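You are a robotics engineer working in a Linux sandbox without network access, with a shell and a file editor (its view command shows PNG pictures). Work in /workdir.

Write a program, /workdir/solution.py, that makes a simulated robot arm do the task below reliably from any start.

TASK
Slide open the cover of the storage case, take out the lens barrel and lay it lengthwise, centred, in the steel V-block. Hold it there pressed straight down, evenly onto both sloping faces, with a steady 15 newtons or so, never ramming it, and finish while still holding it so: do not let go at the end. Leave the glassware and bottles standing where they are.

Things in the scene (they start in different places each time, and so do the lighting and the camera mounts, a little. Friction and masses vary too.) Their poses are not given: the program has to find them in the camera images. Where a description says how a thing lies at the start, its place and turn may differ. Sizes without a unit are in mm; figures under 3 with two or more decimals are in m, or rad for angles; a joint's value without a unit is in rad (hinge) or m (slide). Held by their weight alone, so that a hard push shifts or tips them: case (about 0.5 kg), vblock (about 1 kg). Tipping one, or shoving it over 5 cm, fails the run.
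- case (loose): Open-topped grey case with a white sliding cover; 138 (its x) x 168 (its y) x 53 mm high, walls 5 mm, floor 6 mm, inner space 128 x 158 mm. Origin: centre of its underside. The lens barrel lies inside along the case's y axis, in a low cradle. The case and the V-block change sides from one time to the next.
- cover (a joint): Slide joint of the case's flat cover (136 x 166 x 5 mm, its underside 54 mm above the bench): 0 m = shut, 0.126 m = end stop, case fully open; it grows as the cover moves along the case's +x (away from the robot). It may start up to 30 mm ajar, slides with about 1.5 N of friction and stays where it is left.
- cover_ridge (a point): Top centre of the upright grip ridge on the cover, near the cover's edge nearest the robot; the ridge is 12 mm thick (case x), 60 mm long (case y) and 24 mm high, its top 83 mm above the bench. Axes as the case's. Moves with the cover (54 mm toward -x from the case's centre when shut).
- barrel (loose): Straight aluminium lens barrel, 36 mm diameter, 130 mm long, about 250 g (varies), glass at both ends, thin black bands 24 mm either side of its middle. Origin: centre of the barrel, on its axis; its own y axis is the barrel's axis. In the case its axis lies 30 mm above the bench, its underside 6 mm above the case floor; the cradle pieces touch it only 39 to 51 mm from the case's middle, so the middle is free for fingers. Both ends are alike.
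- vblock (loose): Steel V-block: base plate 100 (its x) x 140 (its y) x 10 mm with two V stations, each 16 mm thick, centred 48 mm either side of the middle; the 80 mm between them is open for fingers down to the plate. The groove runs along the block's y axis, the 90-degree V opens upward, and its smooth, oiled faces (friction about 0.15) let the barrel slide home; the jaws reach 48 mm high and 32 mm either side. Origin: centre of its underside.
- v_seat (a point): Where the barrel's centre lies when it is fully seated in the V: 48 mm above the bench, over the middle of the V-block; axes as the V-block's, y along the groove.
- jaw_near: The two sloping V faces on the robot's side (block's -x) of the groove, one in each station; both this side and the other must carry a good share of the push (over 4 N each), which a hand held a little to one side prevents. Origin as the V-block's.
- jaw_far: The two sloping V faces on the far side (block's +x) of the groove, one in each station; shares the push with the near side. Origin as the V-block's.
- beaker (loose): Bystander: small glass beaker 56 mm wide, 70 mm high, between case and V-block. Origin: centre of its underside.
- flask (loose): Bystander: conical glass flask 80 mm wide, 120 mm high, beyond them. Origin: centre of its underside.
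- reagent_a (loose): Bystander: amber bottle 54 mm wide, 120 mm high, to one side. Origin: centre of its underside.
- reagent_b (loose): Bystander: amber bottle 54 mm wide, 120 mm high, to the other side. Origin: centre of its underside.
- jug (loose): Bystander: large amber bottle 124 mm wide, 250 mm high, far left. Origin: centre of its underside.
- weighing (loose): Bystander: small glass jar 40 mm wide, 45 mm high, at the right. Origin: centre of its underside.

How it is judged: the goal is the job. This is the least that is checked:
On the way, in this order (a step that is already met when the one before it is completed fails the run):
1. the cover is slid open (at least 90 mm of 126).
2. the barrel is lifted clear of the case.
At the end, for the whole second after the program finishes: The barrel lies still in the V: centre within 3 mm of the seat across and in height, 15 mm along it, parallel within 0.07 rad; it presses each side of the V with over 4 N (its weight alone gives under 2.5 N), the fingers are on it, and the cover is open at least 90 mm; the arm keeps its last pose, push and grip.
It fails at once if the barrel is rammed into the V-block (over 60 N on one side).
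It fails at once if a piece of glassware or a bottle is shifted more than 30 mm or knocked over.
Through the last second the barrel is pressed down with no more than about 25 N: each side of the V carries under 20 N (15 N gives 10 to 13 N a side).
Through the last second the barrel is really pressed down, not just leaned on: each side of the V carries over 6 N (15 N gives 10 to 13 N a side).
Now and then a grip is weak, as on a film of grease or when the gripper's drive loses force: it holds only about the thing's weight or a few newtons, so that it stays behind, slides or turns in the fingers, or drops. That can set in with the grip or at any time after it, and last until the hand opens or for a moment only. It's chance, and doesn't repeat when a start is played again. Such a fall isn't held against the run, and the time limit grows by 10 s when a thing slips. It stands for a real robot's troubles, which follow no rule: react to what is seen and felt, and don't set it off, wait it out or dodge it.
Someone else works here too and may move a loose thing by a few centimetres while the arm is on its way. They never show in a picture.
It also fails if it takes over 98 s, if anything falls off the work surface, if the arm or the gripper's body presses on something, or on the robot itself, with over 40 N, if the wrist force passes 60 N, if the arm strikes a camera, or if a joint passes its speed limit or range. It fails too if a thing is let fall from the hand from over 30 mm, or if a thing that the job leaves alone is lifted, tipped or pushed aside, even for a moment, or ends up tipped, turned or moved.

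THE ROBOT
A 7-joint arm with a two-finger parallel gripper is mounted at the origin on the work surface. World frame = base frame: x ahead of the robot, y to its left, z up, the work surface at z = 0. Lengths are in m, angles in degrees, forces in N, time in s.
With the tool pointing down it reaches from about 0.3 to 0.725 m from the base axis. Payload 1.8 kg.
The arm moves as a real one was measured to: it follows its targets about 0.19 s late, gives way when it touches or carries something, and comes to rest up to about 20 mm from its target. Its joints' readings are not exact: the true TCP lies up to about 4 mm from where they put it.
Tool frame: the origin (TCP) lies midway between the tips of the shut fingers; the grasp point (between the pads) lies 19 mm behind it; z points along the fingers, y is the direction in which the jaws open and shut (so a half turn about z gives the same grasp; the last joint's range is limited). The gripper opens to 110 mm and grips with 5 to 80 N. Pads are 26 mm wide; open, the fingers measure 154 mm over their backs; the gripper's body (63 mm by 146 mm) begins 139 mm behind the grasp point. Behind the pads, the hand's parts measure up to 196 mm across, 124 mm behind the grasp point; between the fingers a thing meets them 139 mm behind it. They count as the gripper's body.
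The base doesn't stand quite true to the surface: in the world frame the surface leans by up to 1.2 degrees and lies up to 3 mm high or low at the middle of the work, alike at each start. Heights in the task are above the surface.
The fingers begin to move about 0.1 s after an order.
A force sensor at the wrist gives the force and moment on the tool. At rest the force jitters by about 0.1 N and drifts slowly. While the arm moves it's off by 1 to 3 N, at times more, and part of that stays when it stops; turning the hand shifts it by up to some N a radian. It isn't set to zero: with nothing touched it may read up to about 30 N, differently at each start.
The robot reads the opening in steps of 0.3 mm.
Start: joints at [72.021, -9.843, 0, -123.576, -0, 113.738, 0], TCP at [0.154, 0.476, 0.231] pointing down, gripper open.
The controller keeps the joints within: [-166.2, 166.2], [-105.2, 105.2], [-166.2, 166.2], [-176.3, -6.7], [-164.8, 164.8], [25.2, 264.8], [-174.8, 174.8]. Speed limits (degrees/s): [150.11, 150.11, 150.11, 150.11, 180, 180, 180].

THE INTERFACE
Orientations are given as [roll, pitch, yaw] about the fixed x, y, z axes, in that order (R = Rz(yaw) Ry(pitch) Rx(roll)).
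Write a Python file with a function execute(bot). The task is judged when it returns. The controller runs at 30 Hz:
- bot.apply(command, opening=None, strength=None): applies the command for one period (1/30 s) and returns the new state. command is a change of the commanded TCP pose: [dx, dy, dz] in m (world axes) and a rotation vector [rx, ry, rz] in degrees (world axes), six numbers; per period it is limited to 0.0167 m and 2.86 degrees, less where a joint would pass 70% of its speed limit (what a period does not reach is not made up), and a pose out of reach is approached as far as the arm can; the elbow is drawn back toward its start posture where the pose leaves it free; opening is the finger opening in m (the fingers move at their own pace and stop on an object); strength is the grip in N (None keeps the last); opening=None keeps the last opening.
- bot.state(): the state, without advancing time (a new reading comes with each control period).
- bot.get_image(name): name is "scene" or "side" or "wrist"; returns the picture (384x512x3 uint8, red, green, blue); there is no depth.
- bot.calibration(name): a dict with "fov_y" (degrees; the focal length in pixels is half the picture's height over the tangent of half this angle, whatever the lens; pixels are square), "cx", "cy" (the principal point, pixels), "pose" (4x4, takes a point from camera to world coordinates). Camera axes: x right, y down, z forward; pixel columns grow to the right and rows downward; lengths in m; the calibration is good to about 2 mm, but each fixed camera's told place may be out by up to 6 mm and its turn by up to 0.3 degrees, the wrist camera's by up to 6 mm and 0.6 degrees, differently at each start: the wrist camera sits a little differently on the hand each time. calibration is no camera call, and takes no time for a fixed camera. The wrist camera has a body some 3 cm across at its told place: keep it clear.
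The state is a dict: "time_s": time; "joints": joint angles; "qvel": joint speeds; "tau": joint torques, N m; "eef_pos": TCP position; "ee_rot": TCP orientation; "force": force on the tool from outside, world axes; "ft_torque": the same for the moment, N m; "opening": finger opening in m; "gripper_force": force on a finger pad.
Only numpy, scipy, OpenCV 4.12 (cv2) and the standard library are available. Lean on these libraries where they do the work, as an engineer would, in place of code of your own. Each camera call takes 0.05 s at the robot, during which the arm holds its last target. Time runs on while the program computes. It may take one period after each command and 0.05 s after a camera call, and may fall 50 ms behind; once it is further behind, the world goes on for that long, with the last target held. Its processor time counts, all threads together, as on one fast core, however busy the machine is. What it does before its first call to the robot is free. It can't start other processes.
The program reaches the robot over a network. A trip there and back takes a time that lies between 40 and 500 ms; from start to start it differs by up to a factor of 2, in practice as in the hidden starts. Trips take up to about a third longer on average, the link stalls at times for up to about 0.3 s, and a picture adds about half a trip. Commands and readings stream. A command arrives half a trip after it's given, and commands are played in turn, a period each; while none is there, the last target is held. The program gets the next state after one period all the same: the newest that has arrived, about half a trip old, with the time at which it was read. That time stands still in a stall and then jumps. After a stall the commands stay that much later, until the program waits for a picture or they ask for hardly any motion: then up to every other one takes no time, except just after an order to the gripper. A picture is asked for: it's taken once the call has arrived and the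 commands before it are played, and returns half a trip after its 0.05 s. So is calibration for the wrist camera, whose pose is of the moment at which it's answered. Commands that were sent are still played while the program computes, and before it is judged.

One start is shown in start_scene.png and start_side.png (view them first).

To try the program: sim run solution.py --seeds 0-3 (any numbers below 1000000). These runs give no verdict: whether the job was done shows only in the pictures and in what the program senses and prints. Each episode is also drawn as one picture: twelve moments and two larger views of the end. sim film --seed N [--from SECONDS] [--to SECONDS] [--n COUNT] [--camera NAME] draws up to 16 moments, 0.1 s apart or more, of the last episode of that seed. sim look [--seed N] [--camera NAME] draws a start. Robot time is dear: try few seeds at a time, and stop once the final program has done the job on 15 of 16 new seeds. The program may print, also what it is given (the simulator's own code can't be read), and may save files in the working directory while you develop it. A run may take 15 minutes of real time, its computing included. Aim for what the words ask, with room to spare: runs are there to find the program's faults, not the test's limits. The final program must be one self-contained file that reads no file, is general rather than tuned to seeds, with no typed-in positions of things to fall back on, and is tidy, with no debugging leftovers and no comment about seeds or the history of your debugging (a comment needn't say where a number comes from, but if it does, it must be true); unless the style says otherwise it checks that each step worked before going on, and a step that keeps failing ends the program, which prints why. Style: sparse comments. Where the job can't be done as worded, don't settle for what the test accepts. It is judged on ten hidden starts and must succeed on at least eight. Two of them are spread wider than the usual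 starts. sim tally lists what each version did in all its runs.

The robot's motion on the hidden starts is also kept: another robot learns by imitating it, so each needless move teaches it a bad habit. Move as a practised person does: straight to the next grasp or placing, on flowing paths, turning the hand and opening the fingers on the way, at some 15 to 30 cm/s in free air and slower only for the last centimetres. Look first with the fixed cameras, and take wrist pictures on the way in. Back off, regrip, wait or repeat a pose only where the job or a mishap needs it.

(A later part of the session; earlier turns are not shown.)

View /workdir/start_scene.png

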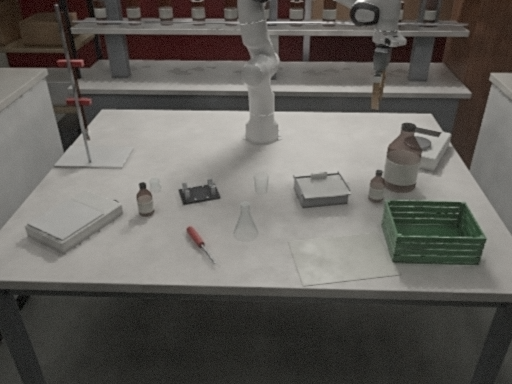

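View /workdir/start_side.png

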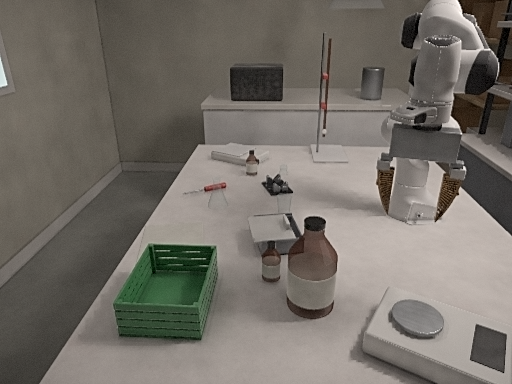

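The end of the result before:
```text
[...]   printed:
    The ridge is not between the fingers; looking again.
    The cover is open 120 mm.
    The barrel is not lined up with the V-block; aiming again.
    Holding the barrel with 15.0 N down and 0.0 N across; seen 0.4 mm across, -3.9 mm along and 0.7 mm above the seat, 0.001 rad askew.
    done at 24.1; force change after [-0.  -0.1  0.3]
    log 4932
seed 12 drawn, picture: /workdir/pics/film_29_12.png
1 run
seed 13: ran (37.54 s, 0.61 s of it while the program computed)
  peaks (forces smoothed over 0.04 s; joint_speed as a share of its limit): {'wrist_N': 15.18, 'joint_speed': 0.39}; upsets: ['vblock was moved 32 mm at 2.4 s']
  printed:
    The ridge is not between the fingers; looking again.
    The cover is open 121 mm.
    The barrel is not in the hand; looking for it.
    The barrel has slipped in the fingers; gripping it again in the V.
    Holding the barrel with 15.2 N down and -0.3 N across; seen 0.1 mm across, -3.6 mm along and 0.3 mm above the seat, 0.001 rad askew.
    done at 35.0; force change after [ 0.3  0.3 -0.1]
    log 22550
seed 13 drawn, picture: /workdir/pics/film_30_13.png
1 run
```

```bash
cd /workdir; python3 show.py t 22550 | grep -E "^[0-9]" | sed -n 24,62p; python3 show.py t 1506 | grep -E "^[0-9]" | tail -60 | cut -c1-200;  python3 show.py w 22550 1506
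```

View /workdir/v.png

```text
92 4.56 [ 412.4 -104.5  137.2   87.3] [-3.6  2.7 -0.8] [ 0.5 -0.1 -0.1] F [ 0.1 -0.3  0.3] [-0.7 -1.1  2.8] L [0. 0. 0.] T [0.6 0.2 0.8] 52.9 0
96 4.68 [ 413.8 -105.2  128.6   87.2] [-5.2  2.8  7.8] [ 0.5 -0.1  0. ] F [-0.  -0.2 -0.1] [-0.9 -0.8  2.7] L [0. 0. 0.] T [1.  0.3 1.2] 52.9 0
100 4.83 [ 416.4 -106.6  110.6   86.9] [-7.3  4.5 26.2] [ 0.4 -0.2  0.3] F [-0.1 -0.3  0.2] [-0.8 -0.7  2.9] L [0. 0. 0.] T [1.6 0.1 1.5] 52.9 0
104 4.96 [ 417.6 -107.2   94.2   86.6] [-6.1  5.7 40.8] [ 0.1 -0.4  0.6] F [-0.3 -0.   1.1] [-0.5 -0.6  3. ] L [0. 0. 0.] T [ 2.1 -0.3  1.7] 52.9 0
108 5.08 [ 417.7 -107.3   80.9   86.4] [-2.9  6.2 43.6] [-0.4 -0.6  0.6] F [ 0.1 -0.9  0.9] [-0.6 -0.7  2.8] L [0. 0. 0.] T [ 2.2 -1.   1.8] 52.9 0
112 5.22 [ 417.7 -107.3   71.5   86.4] [-1.5  5.3 33. ] [-0.4 -0.6  0.4] F [ 0.5 -0.1 -0.5] [-0.8 -0.6  2.8] L [0. 0. 0.] T [ 2.1 -1.9  2. ] 52.9 0
116 5.36 [ 417.7 -107.3   68.8   86.4] [-1.7  4.  18.2] [-0.1 -0.3  0.2] F [ 0.3 -1.   0.4] [-0.7 -0.7  2.7] L [0. 0. 0.] T [ 2.4 -2.9  2.2] 52.9 0
120 5.49 [ 417.7 -107.3   68.7   86.4] [-2.   2.7  5.4] [ 0.2 -0.   0.1] F [-0.1  0.4 -0.4] [-0.5 -0.8  2.8] L [0. 0. 0.] T [ 2.7 -3.6  2.3] 52.9 0
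124 5.62 [ 417.7 -107.3   68.7   86.4] [-2.4  1.1 -1. ] [0.5 0.2 0.1] F [ 0.   0.1 -0.2] [-0.7 -0.9  2.7] L [0. 0. 0.] T [ 2.9 -3.8  2.2] 52.9 0
128 5.76 [ 417.7 -107.3   68.7   86.4] [-2.5  0.  -2.3] [0.5 0.3 0.1] F [ 0.4 -0.1 -0.4] [-0.6 -0.8  2.8] L [0. 0. 0.] T [ 2.9 -3.8  2.2] 52.9 0
132 5.88 [ 417.7 -107.3   68.7   86.4] [-2.2 -0.7 -1.6] [0.4 0.3 0. ] F [0.2 0.  0.3] [-0.6 -0.9  2.6] L [0. 0. 0.] T [ 2.9 -3.8  2.2] 48.2 0
136 6.01 [ 417.7 -107.3   68.7   86.4] [-1.8 -1.2 -0.9] [0.3 0.3 0. ] F [-0.4  0.1 -2. ] [-0.3  1.6  2.8] L [0. 0. 0.] T [ 2.9 -3.8  2.2] 9.8 40
140 6.15 [ 415.9 -108.4   67.8   86.4] [-0.  0. -0.] [0.3 0.3 0. ] F [ 0.4 -0.  -1.2] [-1.  -2.2  2.8] L [ 0.  0. -9.] T [ 2.9 -3.8  2.2] 9.8 40
144 6.29 [ 415.9 -108.4   67.8   86.4] [-0.  0. -0.] [0.3 0.3 0. ] F [ 0.3 -0.  -1.3] [-0.8 -2.   2.7] L [ 0.  0. -9.] T [ 2.9 -3.8  2.2] 9.8 40
148 6.42 [ 415.9 -108.4   67.8   86.4] [-0.3 -0.1 -0.2] [0.4 0.4 0. ] F [1.5 0.4 2.9] [ 0.8 -6.1  2.9] L [ 1.5 -0.1 -9. ] T [ 2.9 -3.8  2.2] 9.8 40
152 6.55 [ 417.  -108.5   67.8   86.4] [-1.6  0.  -0.3] [0.4 0.4 0. ] F [1.8 0.5 5.8] [ 1.4 -6.4  2.7] L [  1.5  -0.1 -10.1] T [ 3.  -3.8  2.2] 9.8 40
156 6.68 [ 424.3 -108.9   67.8   86.4] [-8.9  0.4 -0.3] [0.4 0.3 0. ] F [1.2 0.4 6.8] [ 1.3 -4.7  2.8] L [  1.5  -0.1 -10.7] T [ 3.1 -3.8  2.2] 9.8 40
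160 6.78 [ 437.8 -109.6   67.8   86.4] [-22.4   1.1  -0.3] [0.4 0.3 0. ] F [0.2 0.4 7.7] [ 1.1 -1.   2.7] L [  1.5  -0.1 -11.1] T [ 3.2 -3.8  2.2] 9.8 40
164 6.96 [ 452.5 -110.3   67.8   86.4] [-35.4   1.8  -0.3] [0.4 0.2 0. ] F [-2.6  0.3  7.3] [-0.4  5.6  2.9] L [  1.5  -0.1 -11.4] T [ 3.2 -3.8  2.2] 9.8 40
168 7.09 [ 467.1 -111.1   67.8   86.4] [-43.8   2.2  -0.3] [0.3 0.1 0. ] F [-1.5  0.2  8.7] [1.1 4.7 2.9] L [  1.5  -0.1 -11.6] T [ 3.2 -3.8  2.2] 9.8 40
172 7.22 [ 481.8 -111.9   67.8   86.4] [-50.3   2.5  -0.4] [0.2 0.1 0. ] F [-2.4  0.6  8.4] [-0.3  6.3  2.9] L [  1.5  -0.1 -11.6] T [ 3.2 -3.8  2.2] 9.8 40
176 7.36 [ 496.4 -112.6   67.8   86.4] [-52.8   2.5  -0.5] [0.  0.1 0. ] F [-2.3 -0.5  9.1] [-0.2  7.1  3. ] L [  1.5  -0.1 -11.7] T [ 3.1 -3.7  2.2] 9.8 40
180 7.48 [ 510.7 -113.4   67.8   86.4] [-53.5   2.4  -0.6] [-0.1  0.2  0. ] F [-1.9  0.1  9.8] [0.3 7.  3. ] L [  1.5  -0.1 -11.6] T [ 3.1 -3.7  2.2] 9.8 40
184 7.62 [ 520.7 -113.9   67.8   86.4] [-48.7   2.   -0.7] [-0.1  0.2  0. ] F [-2.3 -0.3  9.2] [0.5 6.6 2.8] L [  1.5  -0.1 -11.5] T [ 3.2 -3.7  2.2] 9.8 40
188 7.75 [ 523.4 -114.    67.8   86.4] [-36.8   1.3  -0.8] [-0.1  0.3  0. ] F [-1.6  0.3  9.4] [0.6 6.6 3. ] L [  1.5  -0.1 -11.4] T [ 3.2 -3.6  2.2] 9.8 40
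192 7.89 [ 523.5 -114.    67.8   86.4] [-21.6   0.4  -0.9] [-0.1  0.3  0. ] F [-1.4  0.5  9.4] [0.9 6.2 2.9] L [ 1.5 -0.1  0. ] T [ 3.3 -3.6  2.2] 9.8 40
196 8.03 [ 523.5 -114.    67.8   86.4] [-9.1 -0.4 -1.1] [-0.1  0.3  0. ] F [-0.8  0.2 10.5] [1.3 5.4 2.7] L [ 1.5 -0.1  0. ] T [ 3.3 -3.5  2.2] 9.8 40
200 8.15 [ 523.5 -114.    67.8   86.4] [-2.1 -0.8 -1.1] [-0.2  0.4  0. ] F [-0.8  0.6 11.2] [1.7 5.  2.8] L [0. 0. 0.] T [ 3.4 -3.3  2.2] 9.8 40
204 8.28 [ 523.5 -114.    67.8   86.4] [ 0.4 -1.  -0.9] [-0.2  0.3  0. ] F [-1.3  0.6  2.8] [1.6 5.3 2.8] L [0. 0. 0.] T [ 3.4 -3.2  2.2] 9.8 40
208 8.43 [ 523.5 -114.    67.8   86.4] [ 0.6 -1.1 -0.8] [-0.3  0.3 -0. ] F [-0.9  0.6 -0.3] [1.4 2.7 2.8] L [0. 0. 0.] T [ 3.3 -3.   2.2] 10.4 13
212 8.55 [ 523.5 -114.    67.8   86.4] [ 0.9 -1.5 -0.6] [-0.3  0.2 -0.1] F [ 0.2  0.1 -0.1] [-0.6 -0.8  2.7] L [0. 0. 0.] T [ 3.2 -2.8  2.2] 44.5 0
216 8.67 [ 523.5 -114.    68.4   86.4] [ 1.1 -2.  -1. ] [-0.3  0.2 -0.2] F [ 0.4 -0.1  0. ] [-0.5 -0.6  2.6] L [0. 0. 0.] T [ 3.  -2.5  2.3] 52.2 0
220 8.82 [ 523.5 -114.    75.8   86.4] [ 1.2 -2.1 -8.4] [-0.4  0.1 -0.2] F [ 0.1 -0.2  0. ] [-0.6 -0.5  2.7] L [0. 0. 0.] T [ 2.7 -2.   2.4] 52.9 0
224 8.94 [ 522.1 -113.9   91.6   86.4] [  2.6  -1.9 -24.3] [-0.4  0.1 -0.2] F [-0.  -0.2 -0. ] [-0.5 -0.5  2.6] L [0. 0. 0.] T [ 2.5 -1.6  2.5] 52.9 0
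228 9.07 [ 511.3 -113.3  102.6   86.4] [ 13.3  -2.1 -35.2] [-0.3  0.  -0.2] F [ 0.2 -0.1 -0.1] [-0.6 -0.5  2.7] L [0. 0. 0.] T [ 2.3 -1.3  2.6] 52.9 0
232 9.22 [ 490.5 -111.9  103.7   86.4] [ 34.1  -2.8 -33.5] [-0.  -0.1 -0.1] F [ 0.1 -0.  -0.9] [-0.8 -0.5  2.7] L [0. 0. 0.] T [ 2.1 -1.2  2.6] 52.9 0
236 9.35 [ 471.2 -110.7   98.3   86.4] [ 53.8  -2.8 -16.9] [ 0.2 -0.4 -0.1] F [ 0.3 -0.4 -0.7] [-0.7 -1.6  2.7] L [0. 0. 0.] T [ 2.  -1.1  2.7] 52.9 0
240 9.49 [ 460.8 -110.    92.2   86.4] [59.4 -2.5  5.2] [ 0.1 -0.5 -0. ] F [ 1.  -0.1  0.7] [-0.5 -1.8  2.7] L [0. 0. 0.] T [ 1.9 -1.2  2.7] 52.9 0
244 9.62 [ 458.7 -109.9   90.7   86.4] [46.6 -2.7 13.8] [-0.1 -0.5 -0. ] F [1.2 0.2 1.4] [-0.9 -2.1  2.7] L [0. 0. 0.] T [ 1.9 -1.3  2.6] 52.9 0
516 20.69 [ 493.5 -145.2   87.4   95.6] [  1.1  -0.1 -68.1] [-0.1 -0.   0. ] F [-0.1 -0.8 -4.4] [ 1.  -1.2  2.4] L [0.  0.  2.5] T [ 4.2 -2.8  2.9] 32.7 55
520 20.82 [ 494.7 -150.4  111.6   96.1] [  2.    5.5 -72.7] [ 0.  -0.2 -0.5] F [ 0.5 -0.8 -3.9] [ 0.9 -1.3  2.4] L [0.  0.  2.5] T [ 3.9 -2.8  3. ] 32.7 55
524 20.93 [ 499.1 -171.5  125.2   98. ] [  0.8  26.6 -61.9] [-0.2 -0.3 -2.4] F [ 0.8  0.1 -2.8] [ 0.8 -2.   2.4] L [0.  0.  2.5] T [ 3.2 -2.8  3.2] 32.7 55
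528 21.08 [ 504.9 -199.4  124.2  100.8] [ -2.9  53.6 -25.3] [-0.6 -0.3 -5. ] F [ 0.2  0.8 -0.4] [ 2.1 -1.5  2.1] L [0.  0.  2.5] T [ 2.5 -2.8  3.2] 32.7 55
532 21.19 [ 509.  -218.6  113.8  103.4] [-6.2 66.8  6.7] [-0.8 -0.2 -6.7] F [-0.1  1.2 -1. ] [ 3.9 -0.9  2.4] L [0.  0.  2.5] T [ 2.1 -2.9  3.2] 32.7 55
536 21.35 [ 511.9 -232.5  100.6  105. ] [-6.3 53.6 35.1] [-1.3  0.1 -5.7] F [-0.1  0.7  0.7] [ 2.4 -1.2  2.6] L [0.  0.  2.5] T [ 1.8 -3.   2.9] 32.7 55
540 21.48 [ 513.7 -241.4   92.   105.2] [-8.5 34.7 39.5] [-1.1  0.3 -3.7] F [ 0.7 -0.6 -1.1] [-0.6 -1.   2.6] L [0.  0.  2.5] T [ 1.7 -3.1  2.6] 32.7 55
544 21.62 [ 514.2 -243.4   90.   105.2] [-9.4 15.6 24.6] [-0.5  0.1 -1.6] F [-1.  -0.5 -2.6] [-0.  -1.4  2.9] L [0.  0.  2.5] T [ 1.9 -2.8  2.2] 32.7 55
548 21.73 [ 514.2 -243.4   90.   105.2] [-7.6  5.9  9. ] [-0.1 -0.1 -0.7] F [ 0.6 -0.9 -4.1] [ 0.7 -2.2  2.9] L [0.  0.  2.5] T [ 2.5 -2.3  2. ] 32.7 55
552 21.86 [ 514.2 -243.4   90.   105.2] [-5.6  0.6 -2. ] [ 0.2 -0.2 -0.4] F [ 0.1 -1.2 -3.5] [ 0.7 -2.6  2.9] L [0.  0.  2.5] T [ 3.5 -2.1  2. ] 32.7 55
556 22.36 [ 514.2 -243.6   89.9  105.2] [ 1.4  0.6 -1.4] [-0.  0.  0.] F [-0.2 -0.3 -2.1] [ 1.9 -2.3  2.9] L [0.  0.  2.5] T [ 3.6 -2.2  2.4] 32.7 55
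560 22.48 [ 515.  -246.4   87.3  105.2] [0.6 3.5 1.2] [-0.   0.   0.1] F [-0.  -0.4 -2.4] [ 1.7 -2.3  2.8] L [0.  0.  2.5] T [ 3.3 -2.4  2.5] 32.7 55
564 22.62 [ 517.1 -253.7   79.3  105.1] [-1.5 10.8  9.2] [-0.   0.   0.2] F [-0.2 -0.3 -2.4] [ 1.8 -2.2  2.9] L [0.  0.  2.5] T [ 3.1 -2.7  2.6] 32.7 55
568 22.76 [ 518.5 -258.2   68.1  104.9] [-3.  14.9 20.3] [-0.   0.   0.3] F [ 0.2  0.1 -2.1] [ 2.5 -2.4  3. ] L [0.  0.  2.5] T [ 2.9 -2.9  2.8] 32.7 55
572 22.89 [ 518.6 -258.8   58.   104.8] [-3.7 11.5 28.1] [0.  0.  0.4] F [-0.1  0.  -1.6] [ 2.6 -2.1  2.9] L [0.  0.  2.5] T [ 2.8 -3.   2.9] 32.7 55
576 23.02 [ 518.6 -258.8   51.8  104.6] [-3.3  4.2 26. ] [0.  0.1 0.4] F [ 0.1 -0.4 -1.1] [ 1.  -2.5  3. ] L [0.  0.  2.5] T [ 2.9 -3.   2.9] 32.7 55
580 23.13 [ 518.6 -258.8   47.6  104.5] [-3.6  0.5 19.7] [0.1 0.  0.3] F [-0.2 -0.9 -1.7] [ 1.  -2.1  3. ] L [0.  0.  2.5] T [ 3.4 -3.1  3. ] 32.7 55
584 23.30 [ 518.6 -258.8   43.9  104.5] [-3.2  0.   9.6] [ 0.3 -0.1  0.3] F [ 0.3 -0.9 -2.3] [ 1.7 -2.5  2.8] L [0.  0.  2.5] T [ 3.9 -3.   3. ] 32.7 55
588 23.43 [ 518.6 -258.8   41.8  104.5] [-2.3  0.9  6.5] [ 0.3 -0.2  0.3] F [-0.1 -0.3 -2.6] [ 1.9 -2.5  2.9] L [0.  0.  2.5] T [ 4.3 -3.1  3. ] 32.7 55
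592 23.55 [ 518.6 -258.8   41.4  104.5] [-1.4  1.2  4.5] [ 0.3 -0.1  0.4] F [ 0.  -0.6 -2.1] [ 1.9 -2.5  3. ] L [0.  0.  2.5] T [ 4.7 -3.3  3. ] 32.7 55
596 23.69 [ 517.5 -257.6   45.3  104.5] [ 0.4 -0.2 -1.1] [ 0.2 -0.1  0.4] F [ 0.2  0.1 -2.2] [ 1.8 -2.3  2.8] L [0. 0. 0.] T [ 4.8 -3.3  3.1] 32.7 55
600 23.82 [ 517.5 -257.6   45.3  104.5] [ 0.8 -0.4 -2.2] [ 0.2 -0.1  0.4] F [-0.1 -0.3 -2.5] [ 1.9 -2.   3.1] L [0. 0. 0.] T [ 4.7 -3.3  3.4] 32.7 55
604 24.29 [ 518.3 -258.    42.9  104.5] [0. 0. 0.] [ 0.1 -0.1  0.4] F [-0.4 -0.3 -2. ] [ 2.1 -1.1  3.2] L [0. 0. 0.] T [ 4.6 -3.2  3.6] 32.7 55
608 24.43 [ 518.3 -258.    42.9  104.5] [ 0.  0. -0.] [ 0.1 -0.1  0.4] F [-0.4 -0.3 -2. ] [ 2.  -1.   3.1] L [0. 0. 0.] T [ 4.6 -3.2  3.6] 32.7 55
612 24.57 [ 518.3 -258.    42.9  104.5] [ 0.   0.1 -0. ] [ 0.1 -0.1  0.4] F [-0.5 -0.4 -1.8] [ 1.7 -0.8  3.2] L [0. 0. 0.] T [ 4.6 -3.3  3.6] 32.7 55
616 24.70 [ 518.3 -258.    42.9  104.5] [ 0.   0.3 -0.1] [ 0.1 -0.2  0.3] F [-0.5 -0.4 -1.7] [ 1.9 -1.4  3.2] L [0. 0. 0.] T [ 4.6 -3.3  3.6] 32.7 55
620 24.82 [ 518.3 -258.    42.9  104.5] [-0.1  0.2 -0.2] [ 0.1 -0.2  0.3] F [-0.3 -0.4 -1.8] [ 1.9 -1.3  3.1] L [0. 0. 0.] T [ 4.6 -3.3  3.7] 32.7 55
624 24.96 [ 518.3 -258.    42.9  104.5] [-0.1  0.3 -0.1] [ 0.1 -0.2  0.2] F [-0.2 -0.4 -0.2] [ 1.9 -1.9  3. ] L [0. 0. 0.] T [ 4.6 -3.4  3.7] 50.2 0
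628 25.10 [ 518.2 -257.5   41.9  104.8] [0.2 0.1 0.9] [ 0.1 -0.2 -0.2] F [-0.  -0.4 -0. ] [ 1.8 -2.4  2.9] L [0. 0. 0.] T [ 4.6 -3.5  3.7] 52.9 0
632 25.23 [ 517.6 -255.8   38.7  105.5] [ 0.9 -1.3  4. ] [ 0.1 -0.2 -1.1] F [-0.1 -0.4  0. ] [ 1.7 -2.3  2.9] L [0. 0. 0.] T [ 4.6 -3.5  3.6] 52.9 0
636 25.34 [ 517.3 -254.8   36.6  105.9] [ 1.4 -2.1  6.1] [ 0.  -0.2 -1.5] F [ 0.  -0.6 -0.1] [ 1.7 -2.3  2.9] L [0. 0. 0.] T [ 4.5 -3.7  3.6] 52.9 0
640 25.50 [ 517.3 -254.7   36.4  105.9] [ 2.7 -1.7  5.5] [-0.2 -0.1 -1.4] F [ 0.  -0.8  0.7] [ 1.6 -2.4  3. ] L [0. 0. 0.] T [ 4.3 -3.9  3.5] 52.9 0
644 25.61 [ 517.3 -254.7   36.4  105.9] [ 2.4 -0.3  3.4] [-0.3  0.  -1. ] F [ 0.2 -0.6 -0.2] [ 2.1 -2.2  2.9] L [0. 0. 0.] T [ 3.9 -4.1  3.5] 52.9 0
648 25.77 [ 517.3 -254.7   36.4  105.9] [1.3 1.2 1.2] [-0.2  0.  -0.7] F [-0.2 -0.4 -0.1] [ 2.2 -2.1  2.8] L [0. 0. 0.] T [ 3.6 -4.4  3.4] 52.9 0
652 25.90 [ 517.3 -254.7   36.4  105.9] [1.1 1.  0.9] [-0.2  0.1 -0.7] F [-0.  -0.5 -0. ] [ 2.  -2.2  2.9] L [0. 0. 0.] T [ 3.4 -4.6  3.3] 52.9 0
656 26.01 [ 517.3 -254.7   36.4  105.9] [0.9 0.5 0.9] [-0.2  0.1 -0.7] F [ 0.  -0.4  0. ] [ 1.8 -2.2  2.8] L [0. 0. 0.] T [ 3.4 -4.6  3.3] 52.9 0
660 26.16 [ 517.3 -254.7   36.4  105.9] [0.7 0.  0.9] [-0.2  0.1 -0.6] F [ 0.  -0.5  0.1] [ 1.9 -2.   3. ] L [0. 0. 0.] T [ 3.4 -4.6  3.3] 52.9 0
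664 26.27 [ 517.3 -254.7   36.4  105.9] [-0.2 -0.5  0.7] [-0.1  0.2 -0.6] F [ 1.8  0.1 -1.7] [  5.7 -10.3   2.6] L [0. 0. 0.] T [ 3.4 -4.6  3.3] 32.7 55
668 26.44 [ 517.3 -254.7   36.4  105.9] [ 0.4 -0.5  0.3] [-0.2  0.2 -0.5] F [-0.1 -0.2 -0. ] [ 2.9 -1.6  2.5] L [0. 0. 0.] T [ 3.4 -4.6  3.3] 32.7 55
672 26.57 [ 517.6 -255.2   36.8  105.9] [ 0.  0. -0.] [-0.2  0.2 -0.5] F [-0.1 -0.4 -0.2] [ 2.5 -1.3  2.6] L [ 0.   0.  -1.9] T [ 3.4 -4.6  3.3] 32.7 55
676 26.70 [ 517.6 -255.2   36.8  105.9] [ 0.  0. -0.] [-0.2  0.2 -0.5] F [-0.1 -0.5 -0. ] [ 2.3 -1.2  2.6] L [ 0.1  0.  -4.4] T [ 3.4 -4.6  3.3] 32.7 55
680 26.83 [ 517.6 -255.2   36.8  105.9] [ 0.  0. -0.] [-0.2  0.2 -0.5] F [-0.3 -0.7  0. ] [ 1.2 -0.6  2.8] L [ 0.   0.  -6.9] T [ 3.4 -4.6  3.3] 32.7 55
684 26.96 [ 517.6 -255.2   36.8  105.9] [ 0.  0. -0.] [-0.2  0.2 -0.6] F [-0.4 -0.6  0.2] [ 1.8 -0.5  3.1] L [-0.1 -0.1 -9.4] T [ 3.4 -4.6  3.3] 32.7 55
688 27.10 [ 517.6 -255.2   36.8  105.9] [-0.   0.1 -0.1] [-0.2  0.2 -0.6] F [-0.1 -0.7  1.4] [ 1.5 -1.3  3. ] L [ -0.1  -0.1 -11.9] T [ 3.4 -4.6  3.3] 32.7 55
692 27.23 [ 517.6 -255.2   36.8  105.9] [-0.1  0.1 -0.2] [-0.2  0.1 -0.6] F [-0.1 -0.4  4. ] [ 1.9 -1.4  3.1] L [ -0.1  -0.  -14.4] T [ 3.4 -4.6  3.3] 32.7 55
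696 27.37 [ 517.6 -255.2   36.8  105.9] [-0.2  0.1 -0.3] [-0.2  0.1 -0.6] F [-0.1 -0.3  6.6] [ 2.3 -1.4  3.1] L [ -0.1  -0.  -15. ] T [ 3.4 -4.6  3.3] 32.7 55
700 27.48 [ 517.6 -255.2   36.8  105.9] [-0.3  0.2 -0.4] [-0.2  0.1 -0.6] F [-0.1 -0.4  8.8] [ 2.6 -1.3  3.2] L [ -0.1   0.  -15. ] T [ 3.4 -4.6  3.3] 32.7 55
704 27.63 [ 517.6 -255.2   36.8  105.9] [-0.3  0.2 -0.5] [-0.2  0.1 -0.6] F [-0.3 -0.2 11.8] [ 3.2 -0.6  3. ] L [ -0.2   0.1 -15. ] T [ 3.4 -4.6  3.3] 32.7 55
708 27.75 [ 517.6 -255.2   36.8  105.9] [-0.3  0.2 -0.5] [-0.2  0.1 -0.6] F [-0.4 -0.2 12.8] [ 3.3 -0.3  2.6] L [ -0.3   0.1 -15. ] T [ 3.4 -4.6  3.3] 32.7 55
712 27.91 [ 517.6 -255.2   36.8  105.9] [-0.4  0.2 -0.5] [-0.2  0.1 -0.6] F [-0.5 -0.2 13. ] [ 3.3 -0.3  2.5] L [ -0.4   0.1 -15. ] T [ 3.4 -4.6  3.3] 32.7 55
716 27.93 [ 517.6 -255.2   36.8  105.9] [-0.4  0.2 -0.5] [-0.2  0.1 -0.6] F [-0.3 -0.2 13.1] [ 3.2 -0.2  2.6] L [ -0.4   0.2 -15. ] T [ 3.4 -4.6  3.3] 32.7 55
720 28.14 [ 517.6 -255.2   36.8  105.9] [-0.4  0.2 -0.5] [-0.2  0.1 -0.6] F [-0.3 -0.2 13.2] [ 3.2 -0.5  2.7] L [ -0.4   0.2 -15.7] T [ 3.4 -4.6  3.3] 32.7 55
724 28.30 [ 517.6 -255.2   36.8  105.9] [-0.4  0.2 -0.6] [-0.2  0.1 -0.6] F [-0.3 -0.4 13.4] [ 3.2 -0.5  2.7] L [ -0.5   0.2 -15.9] T [ 3.4 -4.6  3.3] 32.7 55
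728 28.42 [ 517.6 -255.2   36.8  105.9] [-0.4  0.2 -0.6] [-0.2  0.1 -0.6] F [-0.2 -0.3 13.5] [ 3.  -0.5  2.7] L [ -0.5   0.2 -16.1] T [ 3.4 -4.6  3.3] 32.7 55
732 28.57 [ 517.6 -255.2   36.8  105.9] [-0.4  0.2 -0.6] [-0.2  0.1 -0.6] F [-0.1 -0.3 14. ] [ 2.7 -1.   2.6] L [ -0.4   0.2 -16.1] T [ 3.4 -4.6  3.3] 32.7 55
736 28.69 [ 517.6 -255.2   36.8  105.9] [-0.4  0.3 -0.6] [-0.2  0.1 -0.6] F [-0.1 -0.3 14.2] [ 2.7 -1.2  2.7] L [ -0.4   0.2 -16.3] T [ 3.4 -4.6  3.3] 32.7 55
740 28.84 [ 517.6 -255.2   36.8  105.9] [-0.4  0.3 -0.6] [-0.2  0.1 -0.6] F [-0.1 -0.4 14.4] [ 2.5 -1.2  2.7] L [ -0.3   0.2 -16.3] T [ 3.4 -4.6  3.3] 32.7 55
744 28.93 [ 517.6 -255.2   36.8  105.9] [-0.4  0.3 -0.6] [-0.2  0.1 -0.6] F [-0.1 -0.4 14.4] [ 2.3 -1.1  2.6] L [ -0.4   0.3 -16.3] T [ 3.4 -4.6  3.3] 32.7 55
748 29.53 [ 517.6 -255.2   36.8  105.9] [-0.4  0.3 -0.6] [-0.2  0.1 -0.6] F [-0.1 -0.4 14.5] [ 2.2 -0.9  2.5] L [ -0.4   0.3 -16.5] T [ 3.4 -4.6  3.3] 32.7 55
752 29.68 [ 517.6 -255.2   36.8  105.9] [-0.4  0.3 -0.6] [-0.2  0.1 -0.6] F [-0.1 -0.4 14.6] [ 2.4 -1.   2.6] L [ -0.4   0.2 -16.6] T [ 3.4 -4.6  3.3] 32.7 55
== 22550
  fingers [ 1.2  3.2 -3.5  0.1 -0.2 -0.1  0. ] 0.65
     1 case_model [ 458.1 -106.3    0.    -2.7    0.     0.    17.6] 0.38  0.10s
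     1 block_model [426.9 245.3   0.  -21.7   0.    0.    0. ] 0.73  0.06s
     2 case_model [ 453.2 -112.9    0.    -3.4    0.     0.    13. ] 0.44  0.02s
     2 block_model [427.2 235.    0.  -22.6   0.    0.    0. ] 0.61  0.02s
 view 3 t 4.42 tick 89 tcp [ 408.8 -101.1  136.3] err [-3.4  3.3 -1.7] [-179.5   -0.2   87.2] qv 8.8
     3 case_model [ 458.6 -110.     0.6   -3.6    0.2   -0.1   13. ] 0.54  0.04s
 view 4 t 10.42 tick 256 tcp [ 457.7 -107.3   90. ] err [-0.9  2.6 -0.7] [-179.5   -0.5   86.4] qv 1.4
     4 case_model [ 456.3 -113.3   -1.7   -4.2    0.1   -0.    67.2] 0.30  0.14s
 view 5 t 15.83 tick 400 tcp [ 473.7 -113.6  144.7] err [ 3.9 -1.2  6.4] [179.3   0.1  86.6] qv 0.6
     5 case_model [ 456.4 -111.6   -0.8   -3.6    0.1    0.2  120.7] 0.44  0.08s
     5 barrel_model [ 455.8 -114.4   30.8   -4.4    0.7    0.     0. ] 0.52  0.02s
 view 6 t 21.11 tick 543 tcp [430.1 243.1  91.9] err [ 2.9 -2.2  1.9] [179.4  -0.5  67.5] qv 4.7
 view 7 t 22.98 tick 582 tcp [432.5 246.  132.2] err [5.2 0.7 4.2] [179.7   0.3  68.5] qv 2.9
     7 barrel_model [435.  234.7  53.2   7.1  14.1   0.    0. ] 0.63  0.14s
 view 8 t 24.57 tick 612 tcp [436.4 232.5 135.5] err [ 1.4 -2.3 -2.5] [-179.7    0.1   98.5] qv 1.6
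     8 barrel_model [435.  235.1  45.6   6.4  16.5   0.    0. ] 0.63  0.04s
 view 9 t 28.35 tick 713 tcp [427.2 245.5  90.3] err [-0.   0.2  0.3] [-180.     0.2   68.6] qv 0.7
     9 barrel_model [427.4 247.7 109.1 -17.6  18.5   0.    0. ] 0.61  0.02s
     9 block_model [412.4 229.3   1.1 -23.4   0.    0.    0. ] 0.74  0.03s
 view 10 t 30.33 tick 763 tcp [411.5 225.   48.1] err [ 2.9 -0.5 -2.3] [179.9  -0.4  62.6] qv 0.0
     10 barrel_model [412.3 227.5  68.3 -23.5  18.5   0.    0. ] 0.64  0.04s
     10 block_model [413.1 229.8   2.5 -23.1   0.1  -0.    0. ] 0.71  0.04s
 view 11 t 34.64 tick 881 tcp [411.7 227.3  35.1] err [-0.4 -0.2 -0.5] [-179.8    0.1   66.6] qv 0.1
     11 barrel_model [411.3 226.2  50.4 -23.1   0.7   0.    0. ] 0.68  0.03s
     11 block_model [412.7 229.6   2.1 -23.2   0.   -0.    0. ] 0.73  0.04s
== 1506
  fingers [-1.9 -4.1  0.6 -0.1  0.  -0.1  0. ] 0.62
     1 case_model [445.8 171.    0.  -13.    0.    0.   27.7] 0.42  0.11s
     1 block_model [ 521.  -243.4    0.    15.2    0.     0.     0. ] 0.68  0.07s
     2 case_model [442.4 169.9   0.  -13.3   0.    0.   22.3] 0.39  0.02s
     2 block_model [ 514.2 -236.1    0.    16.1    0.     0.     0. ] 0.68  0.02s
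 view 3 t 3.71 tick 65 tcp [406.1 178.3 134.1] err [-5.4  0.2 -3.9] [-179.9   -0.1   77. ] qv 5.5
     3 case_model [445.7 164.6   2.  -13.3   0.2   0.   22.1] 0.64  0.06s
 view 4 t 10.37 tick 246 tcp [442.6 165.7  91.5] err [-3.2  1.  -0.6] [-179.3    0.2   77.1] qv 0.7
     4 case_model [445.9 162.3   0.9 -13.4   0.4   0.1 121.4] 0.62  0.10s
     4 barrel_model [447.4 168.   32.6 -13.2   1.9   0.    0. ] 0.63  0.02s
 view 5 t 16.18 tick 405 tcp [ 518.8 -235.3  129.4] err [5.8 0.6 1.4] [179.4   0.1 105.5] qv 4.9
     5 barrel_model [ 506.4 -228.7   70.5    8.4    0.1    0.     0. ] 0.28  0.10s
     5 barrel_model [ 494.4 -142.8   31.3    5.3  -10.8    0.     0. ] 0.58  0.49s
 view 6 t 18.07 tick 439 tcp [ 492.2 -141.6  137.5] err [-2.2  1.2 -0.5] [-179.7   -0.1   95.2] qv 1.1
     6 barrel_model [ 493.5 -145.    30.1    5.6  -13.1    0.     0. ] 0.60  0.04s
 view 7 t 22.26 tick 554 tcp [ 515.  -243.4   88.2] err [ 0.9  0.1 -1.8] [-180.     0.   105.2] qv 0.8
     7 barrel_model [ 514.  -239.9  106.5   16.2  -14.9    0.     0. ] 0.69  0.03s
     7 block_model [ 517.6 -255.3   -0.7   15.5   -0.    -0.     0. ] 0.71  0.02s
 view 8 t 24.22 tick 603 tcp [ 518.3 -258.    42.9] err [ 0.8 -0.4 -2.4] [-179.9   -0.1  104.9] qv 0.5
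     8 barrel_model [ 517.3 -254.7   60.8   15.8  -14.6    0.     0. ] 0.75  0.02s
     8 block_model [ 517.9 -255.1    4.4   15.9    0.     0.1    0. ] 0.55  0.03s
 view 9 t 29.34 tick 745 tcp [ 517.2 -254.9   36.2] err [-0.4  0.3 -0.6] [179.8   0.1 105.3] qv 0.1
     9 barrel_model [ 516.6 -253.7   45.1   15.6    0.5    0.     0. ] 0.73  0.03s
     9 block_model [ 516.9 -254.6   -1.6   15.7   -0.1   -0.1    0. ] 0.69  0.04s
```

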